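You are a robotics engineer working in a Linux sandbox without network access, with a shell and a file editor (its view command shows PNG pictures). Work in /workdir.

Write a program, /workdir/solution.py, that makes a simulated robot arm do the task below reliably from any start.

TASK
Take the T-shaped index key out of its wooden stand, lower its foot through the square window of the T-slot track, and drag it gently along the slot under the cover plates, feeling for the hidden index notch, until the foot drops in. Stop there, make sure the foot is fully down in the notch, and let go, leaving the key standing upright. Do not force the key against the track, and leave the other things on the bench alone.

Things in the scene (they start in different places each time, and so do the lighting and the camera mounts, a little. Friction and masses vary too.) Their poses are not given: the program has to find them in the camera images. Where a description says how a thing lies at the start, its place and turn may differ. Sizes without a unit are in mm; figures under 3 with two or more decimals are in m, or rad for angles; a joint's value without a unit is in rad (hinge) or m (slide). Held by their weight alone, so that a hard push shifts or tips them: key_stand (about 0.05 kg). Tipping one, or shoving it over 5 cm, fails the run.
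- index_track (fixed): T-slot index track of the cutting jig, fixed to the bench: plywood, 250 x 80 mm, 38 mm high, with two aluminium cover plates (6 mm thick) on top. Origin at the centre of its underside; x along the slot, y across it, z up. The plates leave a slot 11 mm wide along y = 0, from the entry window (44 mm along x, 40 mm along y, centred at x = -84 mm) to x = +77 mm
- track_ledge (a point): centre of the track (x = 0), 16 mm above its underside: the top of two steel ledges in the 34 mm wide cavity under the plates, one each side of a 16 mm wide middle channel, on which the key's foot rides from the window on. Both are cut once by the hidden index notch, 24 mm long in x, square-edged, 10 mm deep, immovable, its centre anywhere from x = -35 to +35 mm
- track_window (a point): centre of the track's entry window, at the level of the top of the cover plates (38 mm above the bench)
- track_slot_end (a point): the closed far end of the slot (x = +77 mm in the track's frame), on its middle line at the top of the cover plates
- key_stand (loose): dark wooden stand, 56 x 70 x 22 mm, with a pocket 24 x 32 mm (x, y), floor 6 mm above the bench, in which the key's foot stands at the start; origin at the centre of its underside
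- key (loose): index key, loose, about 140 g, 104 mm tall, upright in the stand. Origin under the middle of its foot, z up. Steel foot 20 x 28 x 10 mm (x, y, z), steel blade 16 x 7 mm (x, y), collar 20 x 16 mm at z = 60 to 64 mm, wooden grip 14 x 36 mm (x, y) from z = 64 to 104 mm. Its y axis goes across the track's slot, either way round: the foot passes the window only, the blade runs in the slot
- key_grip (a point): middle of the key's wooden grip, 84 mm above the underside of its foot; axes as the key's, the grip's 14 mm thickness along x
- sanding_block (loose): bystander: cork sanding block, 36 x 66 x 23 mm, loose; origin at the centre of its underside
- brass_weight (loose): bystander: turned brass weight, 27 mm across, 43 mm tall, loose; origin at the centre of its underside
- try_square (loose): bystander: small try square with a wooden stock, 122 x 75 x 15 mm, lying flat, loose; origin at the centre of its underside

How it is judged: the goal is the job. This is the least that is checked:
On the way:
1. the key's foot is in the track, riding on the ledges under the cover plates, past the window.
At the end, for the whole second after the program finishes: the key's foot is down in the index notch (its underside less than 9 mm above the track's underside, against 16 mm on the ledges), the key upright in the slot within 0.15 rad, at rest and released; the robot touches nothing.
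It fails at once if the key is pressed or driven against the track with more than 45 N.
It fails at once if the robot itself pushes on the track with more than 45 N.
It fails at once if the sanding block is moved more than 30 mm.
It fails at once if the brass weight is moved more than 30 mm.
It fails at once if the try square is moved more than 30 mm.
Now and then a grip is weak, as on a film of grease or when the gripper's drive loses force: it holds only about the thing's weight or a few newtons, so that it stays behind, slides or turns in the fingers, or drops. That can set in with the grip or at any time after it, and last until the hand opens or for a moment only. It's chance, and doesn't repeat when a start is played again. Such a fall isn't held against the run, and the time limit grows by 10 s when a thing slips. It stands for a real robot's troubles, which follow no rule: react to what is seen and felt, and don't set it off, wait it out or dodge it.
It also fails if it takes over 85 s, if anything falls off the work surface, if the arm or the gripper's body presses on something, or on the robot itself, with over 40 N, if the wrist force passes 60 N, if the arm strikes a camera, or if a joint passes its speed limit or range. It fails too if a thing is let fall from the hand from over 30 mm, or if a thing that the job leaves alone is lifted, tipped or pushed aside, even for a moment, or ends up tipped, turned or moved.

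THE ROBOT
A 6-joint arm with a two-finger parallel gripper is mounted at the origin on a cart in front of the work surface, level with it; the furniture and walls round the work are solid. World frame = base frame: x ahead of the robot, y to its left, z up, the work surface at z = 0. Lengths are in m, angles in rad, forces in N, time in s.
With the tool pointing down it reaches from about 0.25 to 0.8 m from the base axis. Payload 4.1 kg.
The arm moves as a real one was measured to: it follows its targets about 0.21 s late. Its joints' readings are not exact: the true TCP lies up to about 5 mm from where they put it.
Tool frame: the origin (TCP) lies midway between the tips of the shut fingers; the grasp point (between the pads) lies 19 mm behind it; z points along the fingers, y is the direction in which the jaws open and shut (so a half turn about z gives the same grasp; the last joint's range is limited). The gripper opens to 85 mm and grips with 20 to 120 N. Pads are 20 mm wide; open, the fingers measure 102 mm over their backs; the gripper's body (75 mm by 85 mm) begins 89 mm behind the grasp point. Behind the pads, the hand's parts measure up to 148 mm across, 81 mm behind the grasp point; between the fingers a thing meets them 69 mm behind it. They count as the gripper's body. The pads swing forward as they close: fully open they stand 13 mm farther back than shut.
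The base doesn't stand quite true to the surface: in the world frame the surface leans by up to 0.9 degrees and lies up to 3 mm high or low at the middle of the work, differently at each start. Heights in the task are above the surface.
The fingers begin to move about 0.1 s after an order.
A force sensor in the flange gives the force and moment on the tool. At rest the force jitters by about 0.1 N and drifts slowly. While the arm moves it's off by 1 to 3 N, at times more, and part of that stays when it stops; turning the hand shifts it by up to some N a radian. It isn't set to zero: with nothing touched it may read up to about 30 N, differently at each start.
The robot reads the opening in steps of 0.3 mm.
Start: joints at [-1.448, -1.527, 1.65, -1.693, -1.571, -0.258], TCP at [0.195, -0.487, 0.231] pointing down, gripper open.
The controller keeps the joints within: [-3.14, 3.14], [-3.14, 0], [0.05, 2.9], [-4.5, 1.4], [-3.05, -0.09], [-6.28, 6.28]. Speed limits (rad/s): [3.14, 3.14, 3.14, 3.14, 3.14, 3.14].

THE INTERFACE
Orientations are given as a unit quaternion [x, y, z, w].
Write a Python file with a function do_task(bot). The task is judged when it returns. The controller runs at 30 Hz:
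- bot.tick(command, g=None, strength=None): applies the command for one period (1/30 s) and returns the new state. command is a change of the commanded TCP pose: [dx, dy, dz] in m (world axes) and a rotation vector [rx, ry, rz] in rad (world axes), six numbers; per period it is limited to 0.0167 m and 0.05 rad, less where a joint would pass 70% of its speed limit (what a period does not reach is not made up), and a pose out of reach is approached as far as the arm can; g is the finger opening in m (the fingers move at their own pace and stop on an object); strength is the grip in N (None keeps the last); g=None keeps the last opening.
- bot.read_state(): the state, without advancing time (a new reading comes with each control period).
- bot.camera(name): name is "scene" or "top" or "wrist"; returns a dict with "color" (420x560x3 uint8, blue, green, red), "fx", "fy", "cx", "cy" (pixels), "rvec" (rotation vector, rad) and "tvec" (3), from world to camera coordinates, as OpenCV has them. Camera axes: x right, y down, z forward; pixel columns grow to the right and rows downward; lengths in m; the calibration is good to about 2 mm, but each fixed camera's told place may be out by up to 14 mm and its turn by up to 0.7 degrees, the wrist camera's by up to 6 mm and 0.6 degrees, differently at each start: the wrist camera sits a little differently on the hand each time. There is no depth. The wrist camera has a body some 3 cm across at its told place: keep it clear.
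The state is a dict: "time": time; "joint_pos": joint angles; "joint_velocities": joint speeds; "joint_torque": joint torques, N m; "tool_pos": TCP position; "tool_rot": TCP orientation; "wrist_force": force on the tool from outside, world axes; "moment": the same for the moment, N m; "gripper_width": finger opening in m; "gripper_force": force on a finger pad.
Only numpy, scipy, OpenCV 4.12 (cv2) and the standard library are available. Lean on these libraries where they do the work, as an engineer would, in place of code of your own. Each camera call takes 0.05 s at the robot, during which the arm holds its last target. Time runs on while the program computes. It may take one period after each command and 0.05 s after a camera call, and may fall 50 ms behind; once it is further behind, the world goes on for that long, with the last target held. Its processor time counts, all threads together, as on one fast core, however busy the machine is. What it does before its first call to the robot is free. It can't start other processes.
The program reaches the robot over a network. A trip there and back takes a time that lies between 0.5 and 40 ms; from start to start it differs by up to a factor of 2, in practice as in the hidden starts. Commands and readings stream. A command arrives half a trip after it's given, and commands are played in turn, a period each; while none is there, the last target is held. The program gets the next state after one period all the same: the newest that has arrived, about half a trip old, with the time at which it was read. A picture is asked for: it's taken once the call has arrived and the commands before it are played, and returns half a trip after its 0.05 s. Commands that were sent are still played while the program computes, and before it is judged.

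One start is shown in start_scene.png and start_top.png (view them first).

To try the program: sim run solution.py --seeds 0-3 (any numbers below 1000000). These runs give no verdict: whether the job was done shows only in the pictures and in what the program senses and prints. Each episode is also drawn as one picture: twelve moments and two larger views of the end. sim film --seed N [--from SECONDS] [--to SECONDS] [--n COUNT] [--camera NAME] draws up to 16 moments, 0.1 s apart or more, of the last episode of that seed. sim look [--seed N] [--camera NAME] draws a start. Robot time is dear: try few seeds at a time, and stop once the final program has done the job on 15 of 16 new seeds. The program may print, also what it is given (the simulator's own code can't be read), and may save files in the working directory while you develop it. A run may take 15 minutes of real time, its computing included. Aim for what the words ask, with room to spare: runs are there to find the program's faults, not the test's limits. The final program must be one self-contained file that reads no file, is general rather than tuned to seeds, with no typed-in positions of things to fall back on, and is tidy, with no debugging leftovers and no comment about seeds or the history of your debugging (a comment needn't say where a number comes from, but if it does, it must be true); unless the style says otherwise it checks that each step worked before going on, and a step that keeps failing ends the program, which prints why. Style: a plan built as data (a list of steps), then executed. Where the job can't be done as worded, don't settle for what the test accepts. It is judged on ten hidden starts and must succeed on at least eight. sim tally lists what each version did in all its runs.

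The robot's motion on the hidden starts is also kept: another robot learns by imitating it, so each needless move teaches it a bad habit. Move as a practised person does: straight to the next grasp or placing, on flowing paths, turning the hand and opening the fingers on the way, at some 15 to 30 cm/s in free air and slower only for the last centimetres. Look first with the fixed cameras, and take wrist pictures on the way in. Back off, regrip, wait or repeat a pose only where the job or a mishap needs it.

View /workdir/start_scene.png

View /workdir/start_top.png

```bash
cd /workdir; ls -la; sim --help; sim run --help; sim look --help; sim film --help; python3 -V; nproc
```

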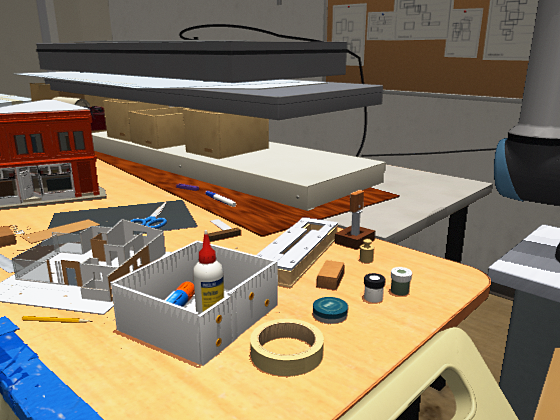

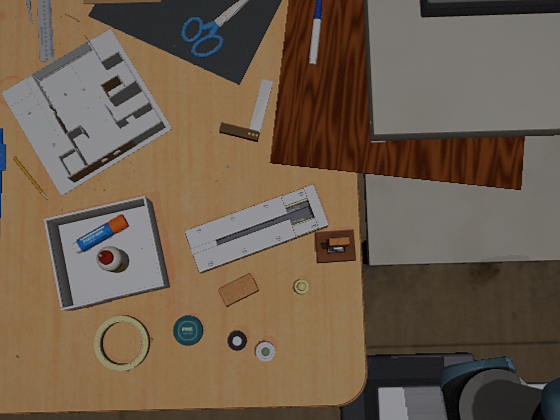

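```text
total 696
drwxr-xr-x  3 agent agent   4096 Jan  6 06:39 .
drwxr-xr-x 23 root  root    4096 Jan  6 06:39 ..
drwxr-xr-x  2 agent agent   4096 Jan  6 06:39 pics
-rw-r--r--  1 agent agent 371304 Jan  1  1970 start_scene.png
-rw-r--r--  1 agent agent 323629 Jan  1  1970 start_top.png
usage: sim [-h] {run,look,film,tally} ...

positional arguments:
  {run,look,film,tally}

options:
  -h, --help            show this help message and exit
usage: sim run [-h] [--seeds SEEDS] [--film] program

positional arguments:
  program

options:
  -h, --help     show this help message and exit
  --seeds SEEDS
  --film
usage: sim look [-h] [--seed SEED] [--camera CAMERA]

options:
  -h, --help       show this help message and exit
  --seed SEED
  --camera CAMERA
usage: sim film [-h] [--seed SEED] [--from START] [--to STOP] [--n N]
                [--camera CAMERA]

options:
  -h, --help       show this help message and exit
  --seed SEED
  --from START
  --to STOP
  --n N
  --camera CAMERA
Python 3.13.15
4
```

```bash
cd /workdir; for s in 0 1 2 3 4 5; do sim look --seed $s --camera top;  done; sim look --seed 0 --camera wrist; sim look --seed 1; ls -la pics; sim tally
```

```text
picture: /workdir/pics/look_1.png
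picture: /workdir/pics/look_2.png
picture: /workdir/pics/look_3.png
picture: /workdir/pics/look_4.png
picture: /workdir/pics/look_5.png
picture: /workdir/pics/look_6.png
picture: /workdir/pics/look_7.png
picture: /workdir/pics/look_8.png
total 2524
drwxr-xr-x 2 agent agent   4096 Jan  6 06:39 .
drwxr-xr-x 3 agent agent   4096 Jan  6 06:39 ..
-rw-r--r-- 1 agent agent 318151 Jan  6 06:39 look_1.png
-rw-r--r-- 1 agent agent 318618 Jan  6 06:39 look_2.png
-rw-r--r-- 1 agent agent 321703 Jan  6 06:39 look_3.png
-rw-r--r-- 1 agent agent 319600 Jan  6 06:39 look_4.png
-rw-r--r-- 1 agent agent 318227 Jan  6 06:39 look_5.png
-rw-r--r-- 1 agent agent 317405 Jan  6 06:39 look_6.png
-rw-r--r-- 1 agent agent 280381 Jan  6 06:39 look_7.png
-rw-r--r-- 1 agent agent 367440 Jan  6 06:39 look_8.png
no runs yet
```

```bash
cd /workdir; python3 -c "
import cv2,numpy as np
im=[cv2.imread(f'pics/look_{i}.png') for i in range(1,9)]
print([i.shape for i in im])
cv2.imwrite('m.png',np.vstack([np.hstack(im[i:i+3]) for i in (0,3)]+[np.hstack([im[6],im[7],im[7]*0])]))"
```

View /workdir/m.png

```text
[(420, 560, 3), (420, 560, 3), (420, 560, 3), (420, 560, 3), (420, 560, 3), (420, 560, 3), (420, 560, 3), (420, 560, 3)]
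```

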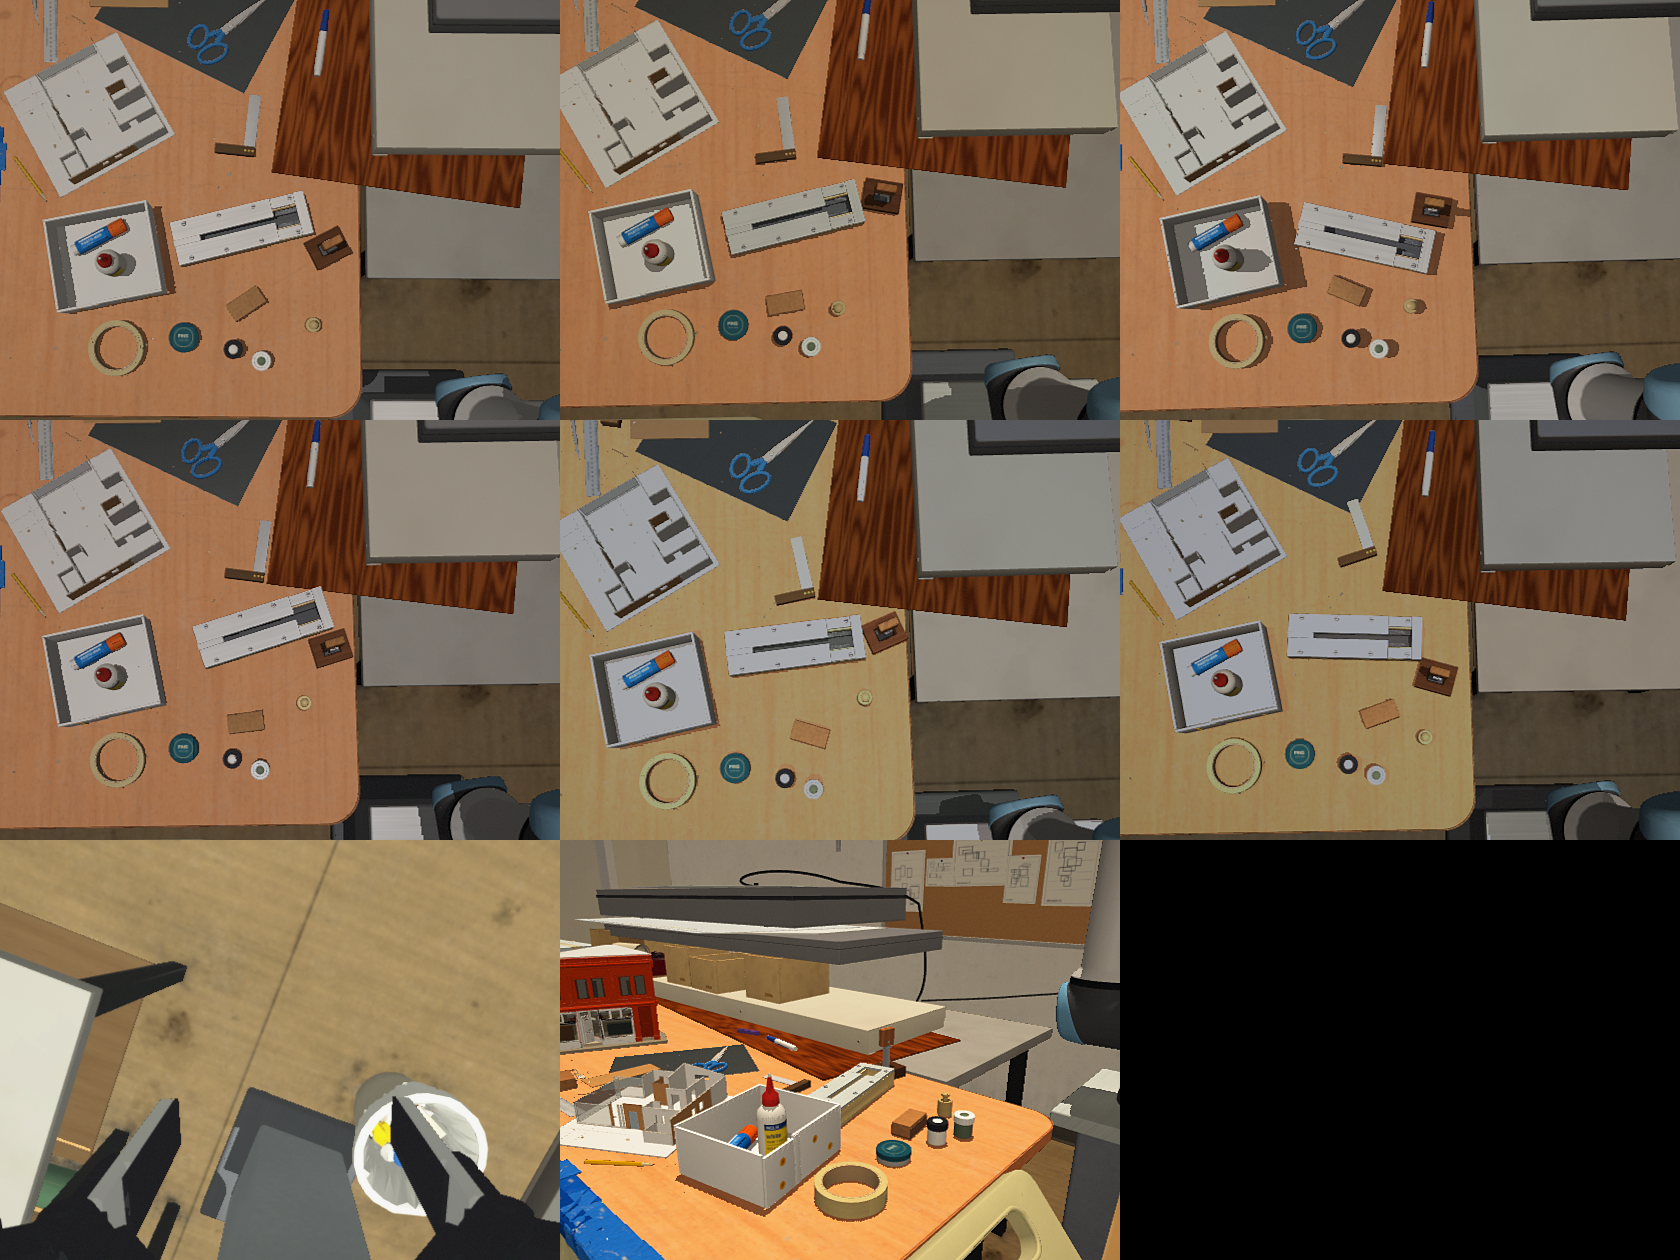

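```bash
cd /workdir; mkdir -p data; cat > probe0.py <<'E'
import numpy as np, pickle, time, os
from scipy.spatial.transform import Rotation as R
def do_task(bot):
    np.set_printoptions(precision=4,suppress=True)
    s=bot.read_state(); print(s)
    d={'state':s}
    for n in ('top','scene','wrist'):
        c=bot.camera(n); d[n]=c
        Rm=R.from_rotvec(np.ravel(c['rvec'])).as_matrix(); p=-Rm.T@np.ravel(c['tvec'])
        print(n,c['fx'],c['fy'],c['cx'],c['cy'],p,'\n',Rm.T)
    Rt=R.from_quat(s['tool_rot']).as_matrix()
    print('tool',Rt,'\ncam in tool',Rt.T@(p-s['tool_pos']),'\n',Rt.T@Rm.T)
    print(os.getcwd())
    pickle.dump(d,open('data/p0_%d.pkl'%time.time_ns(),'wb'))
E
time sim run probe0.py --seeds 0-1; ls data pics
```

```text
seed 0: ran (1.5 s)
  peaks (forces smoothed over 0.04 s; joint_speed as a share of its limit): {'wrist_N': 0.02, 'joint_speed': 0.0}
  printed:
    {'time': 0.0, 'joint_pos': array([-1.4481, -1.5271,  1.6496, -1.6932, -1.5708, -0.2581]), 'joint_velocities': array([ 0.0001, -0.0004, -0.0007, -0.0001, -0.0009,  0.0001]), 'joint_torque': array([ -0.1441, -24.3638, -23.0225,  -2.5405,  -0.0002,   0.0015]), 'tool_pos': array([ 0.1951, -0.4874,  0.2312]), 'tool_rot': array([ 0.8282, -0.5605, -0.    , -0.    ]), 'wrist_force': array([  7.4862,  13.8642, -23.1891]), 'moment': array([ 0.4528, -0.0324,  0.1277]), 'gripper_force': 0.0, 'gripper_width': 0.085492}
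    top 745.497222054459 745.497222054459 262.78219558985626 207.7073895320911 [0.2889 0.3494 1.3855] 
     [[-0.0031 -0.9878  0.1555]
     [-1.      0.0041  0.0062]
     [-0.0068 -0.1555 -0.9878]]
    scene 491.8031345823445 491.8031345823445 282.2558771983891 216.3647265940029 [-0.1524  1.0162  0.3961] 
     [[-0.7607 -0.1892  0.621 ]
     [-0.6484  0.2672 -0.7129]
     [-0.0311 -0.9449 -0.3259]]
    wrist 459.4787735506739 459.4787735506739 287.77612093183757 203.7232725694623 [ 0.2184 -0.5549  0.42  ] 
     [[-0.9281 -0.3618 -0.0879]
     [-0.3723  0.9015  0.2208]
     [-0.0007  0.2376 -0.9714]]
    tool [[ 0.3717 -0.9284 -0.    ]
     [-0.9284 -0.3717  0.0001]
     [-0.0001 -0.     -1.    ]] 
    cam in tool [ 0.0713  0.0035 -0.1888] 
     [[ 0.0007 -0.9714 -0.2375]
     [ 1.      0.0008 -0.0005]
     [ 0.0006 -0.2375  0.9714]]
    /workdir
seed 1: ran (1.53 s)
  peaks (forces smoothed over 0.04 s; joint_speed as a share of its limit): {'wrist_N': 0.02, 'joint_speed': 0.0}
  printed:
    {'time': 0.0, 'joint_pos': array([-1.4481, -1.5271,  1.6496, -1.6932, -1.5708, -0.2581]), 'joint_velocities': array([-0.0002,  0.    , -0.0008,  0.0002,  0.    ,  0.0006]), 'joint_torque': array([  0.3072, -24.6788, -22.9893,  -2.5271,   0.0262,   0.0034]), 'tool_pos': array([ 0.1951, -0.4874,  0.2312]), 'tool_rot': array([ 0.8281, -0.5605, -0.    , -0.    ]), 'wrist_force': array([  1.9197, -13.591 ,  -5.9897]), 'moment': array([0.0393, 0.0052, 0.014 ]), 'gripper_force': 0.0, 'gripper_width': 0.085492}
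    top 745.497222054459 745.497222054459 262.78219558985626 207.7073895320911 [0.2954 0.3544 1.3741] 
     [[-0.0189 -0.9926  0.1198]
     [-0.9998  0.0187 -0.0022]
     [-0.     -0.1198 -0.9928]]
    scene 491.8031345823445 491.8031345823445 282.2558771983891 216.3647265940029 [-0.1281  1.0405  0.3895] 
     [[-0.7328 -0.2247  0.6422]
     [-0.6804  0.2395 -0.6926]
     [ 0.0018 -0.9446 -0.3284]]
    wrist 459.4787735506739 459.4787735506739 287.77612093183757 203.7232725694623 [ 0.2184 -0.5549  0.42  ] 
     [[-0.9281 -0.3618 -0.0879]
     [-0.3723  0.9015  0.2208]
     [-0.0007  0.2376 -0.9714]]
    tool [[ 0.3717 -0.9284 -0.    ]
     [-0.9284 -0.3717  0.0001]
     [-0.0001 -0.     -1.    ]] 
    cam in tool [ 0.0713  0.0035 -0.1888] 
     [[ 0.0007 -0.9714 -0.2375]
     [ 1.      0.0008 -0.0005]
     [ 0.0006 -0.2375  0.9714]]
    /workdir
2 run
data:
p0_1799217613717039587.pkl
p0_1799217613965432815.pkl

pics:
look_1.png
look_2.png
look_3.png
look_4.png
look_5.png
look_6.png
look_7.png
look_8.png

real	0m3.249s
user	0m0.024s
sys	0m0.008s
```

```bash
cd /workdir; cat > v.py <<'E'
import pickle,glob,numpy as np,cv2
from scipy.spatial.transform import Rotation as R
def bp(c,uv,z):
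    Rm=R.from_rotvec(np.ravel(c['rvec'])).as_matrix(); p=-Rm.T@np.ravel(c['tvec'])
    d=Rm.T@np.array([(uv[0]-c['cx'])/c['fx'],(uv[1]-c['cy'])/c['fy'],1]); return p+d*(z-p[2])/d[2]
if __name__=='__main__':
    fs=sorted(glob.glob('data/p0*'))
    d=pickle.load(open(fs[0],'rb'))
    for n,uv,z in [('win',(287,216),.038),('end',(201,234),.038),('key',(332,241),.104),('press',(377,153),.1),('bottle',(104,260),.15),('shelf',(430,33),.3)]: print(n,bp(d['top'],uv,z))
    o=[]
    for f in fs[:2]:
        d=pickle.load(open(f,'rb'))
        o.append(np.hstack([cv2.resize(d['top']['color'][160:290,150:370],None,fx=4,fy=4,interpolation=cv2.INTER_CUBIC),cv2.resize(d['scene']['color'][160:290,220:400],None,fx=4,fy=4,interpolation=cv2.INTER_CUBIC)]))
    cv2.imwrite('m.png',np.vstack(o))
E
python3 v.py
```

View /workdir/m.png

```text
win [0.44079284 0.30807336 0.038     ]
end [0.4111713  0.46337941 0.038     ]
key [0.3892497  0.23454539 0.104     ]
press [0.54113652 0.1514312  0.1       ]
bottle [0.36170284 0.61368502 0.15      ]
shelf [0.68310798 0.09737617 0.3       ]
```

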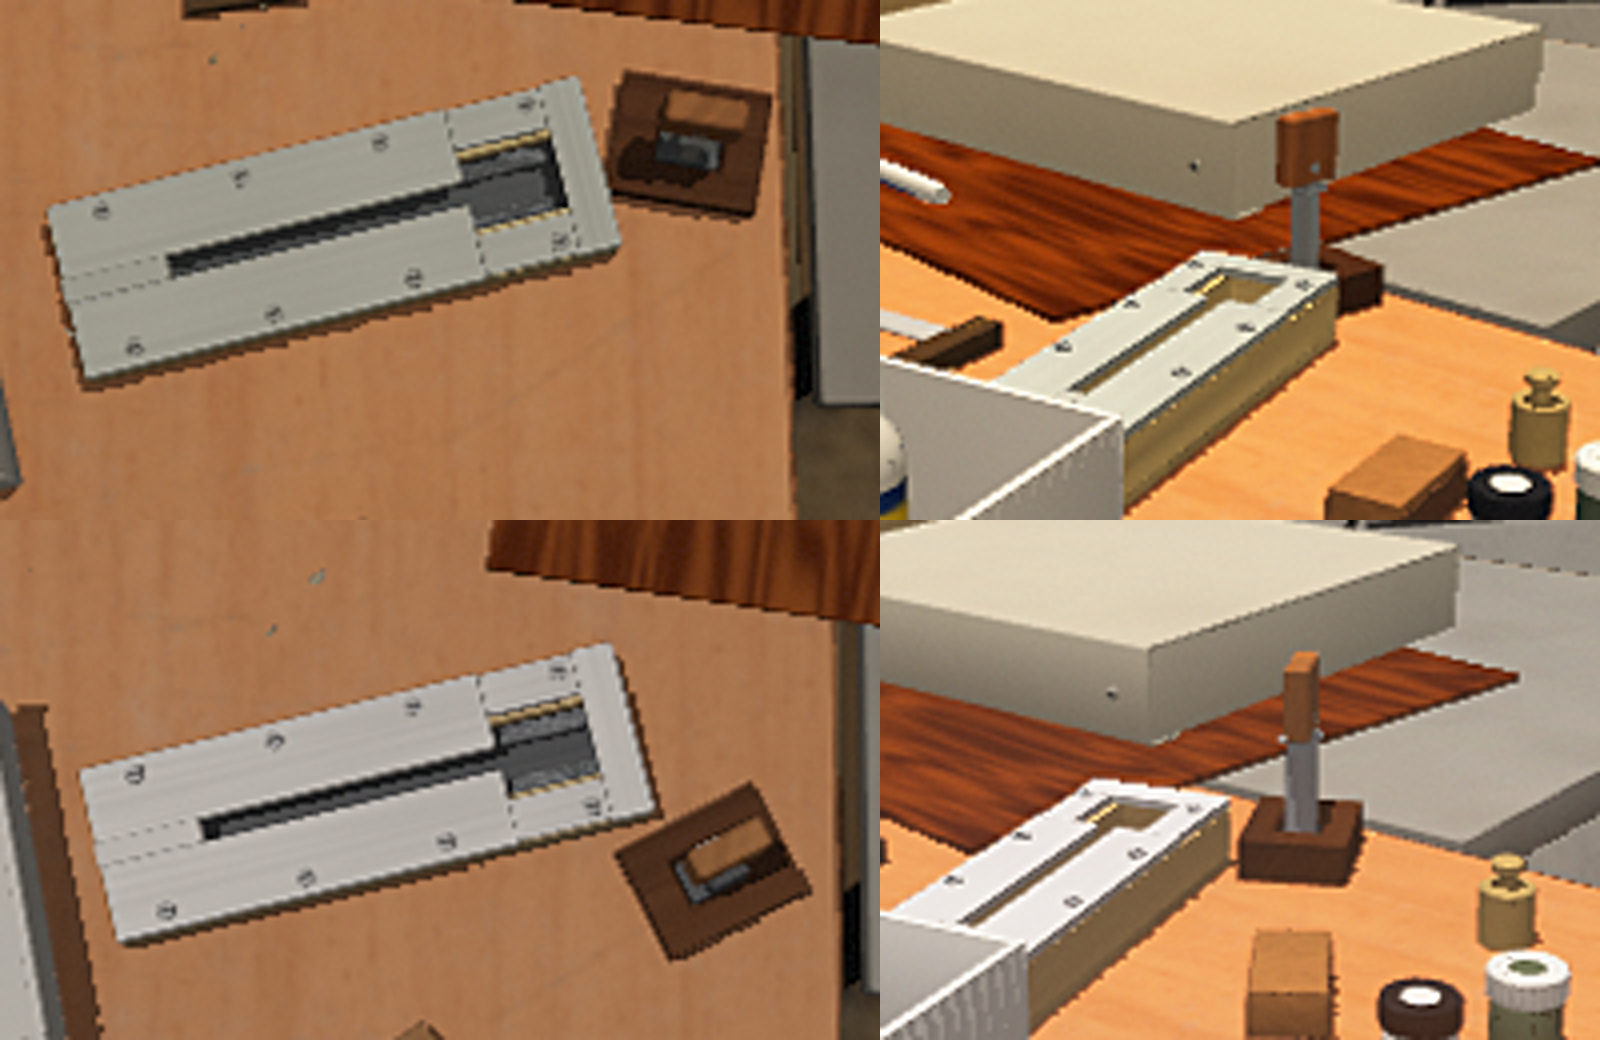

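```bash
cd /workdir; cat > v2.py <<'E'
from v import *
for f in sorted(glob.glob('data/p0*')):
    d=pickle.load(open(f,'rb')); print(f,d['top']['tvec'],d['state']['wrist_force'])
d=pickle.load(open(sorted(glob.glob('data/p0*'))[0],'rb'))
cv2.imwrite('m.png',np.hstack([cv2.resize(d[k]['color'],None,fx=1.8,fy=1.8) for k in('top','scene')]))
E
python3 v2.py
```

View /workdir/m.png

```text
data/p0_1799217613717039587.pkl [0.35999864 0.45126881 1.32959001] [  1.91974931 -13.59099188  -5.98970762]
data/p0_1799217613965432815.pkl [0.35967698 0.49930893 1.32154562] [  7.4862312   13.86420325 -23.18909206]
```

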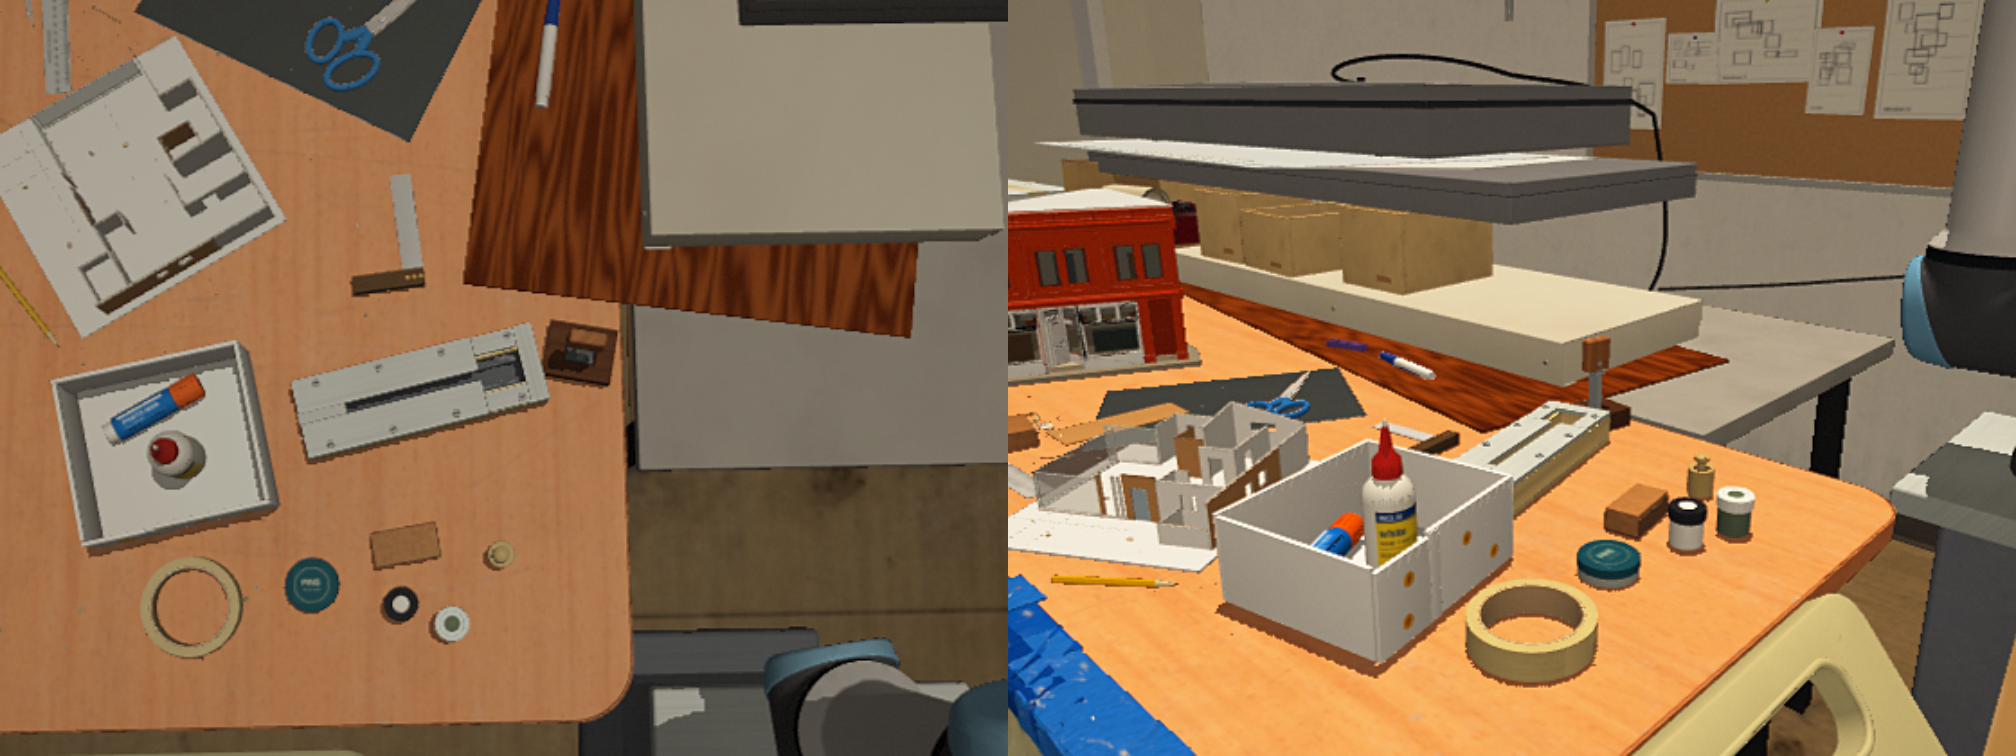

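```bash
cd /workdir; cat > v2.py <<'E'
from v import *
d=pickle.load(open(sorted(glob.glob('data/p0*'))[0],'rb'))
def ray(c,uv):
    a=bp(c,uv,0);b=bp(c,uv,1);return a,(b-a)/np.linalg.norm(b-a)
def tri(a,b):
    A=0;B=0
    for c,uv in((d['top'],np.array(a)/1.8),(d['scene'],(np.array(b)-[1008,0])/1.8)):
        p,r=ray(c,uv);M=np.eye(3)-np.outer(r,r);A=A+M;B=B+M@p
    x=np.linalg.solve(A,B);return x.round(3),np.linalg.norm(M@(x-p)).round(4)
print('grey shelf',tri((651,234),(1508,196)),tri((1004,230),(1696,163)))
print('low slab',tri((645,247),(1564,345)))
print('upper',tri((741,22),(1430,100)))
print('key',tri((587,338),(1596,340)))
print('bottle',tri((160,447),(1385,423)))
E
python3 v2.py
```

```text
grey shelf (array([0.58 , 0.228, 0.257]), np.float64(0.0438)) (array([ 0.551, -0.084,  0.282]), np.float64(0.0133))
low slab (array([0.58 , 0.18 , 0.064]), np.float64(0.0033))
upper (array([0.737, 0.182, 0.36 ]), np.float64(0.0631))
key (array([0.482, 0.243, 0.103]), np.float64(0.0012))
bottle (array([0.382, 0.641, 0.139]), np.float64(0.0005))
```

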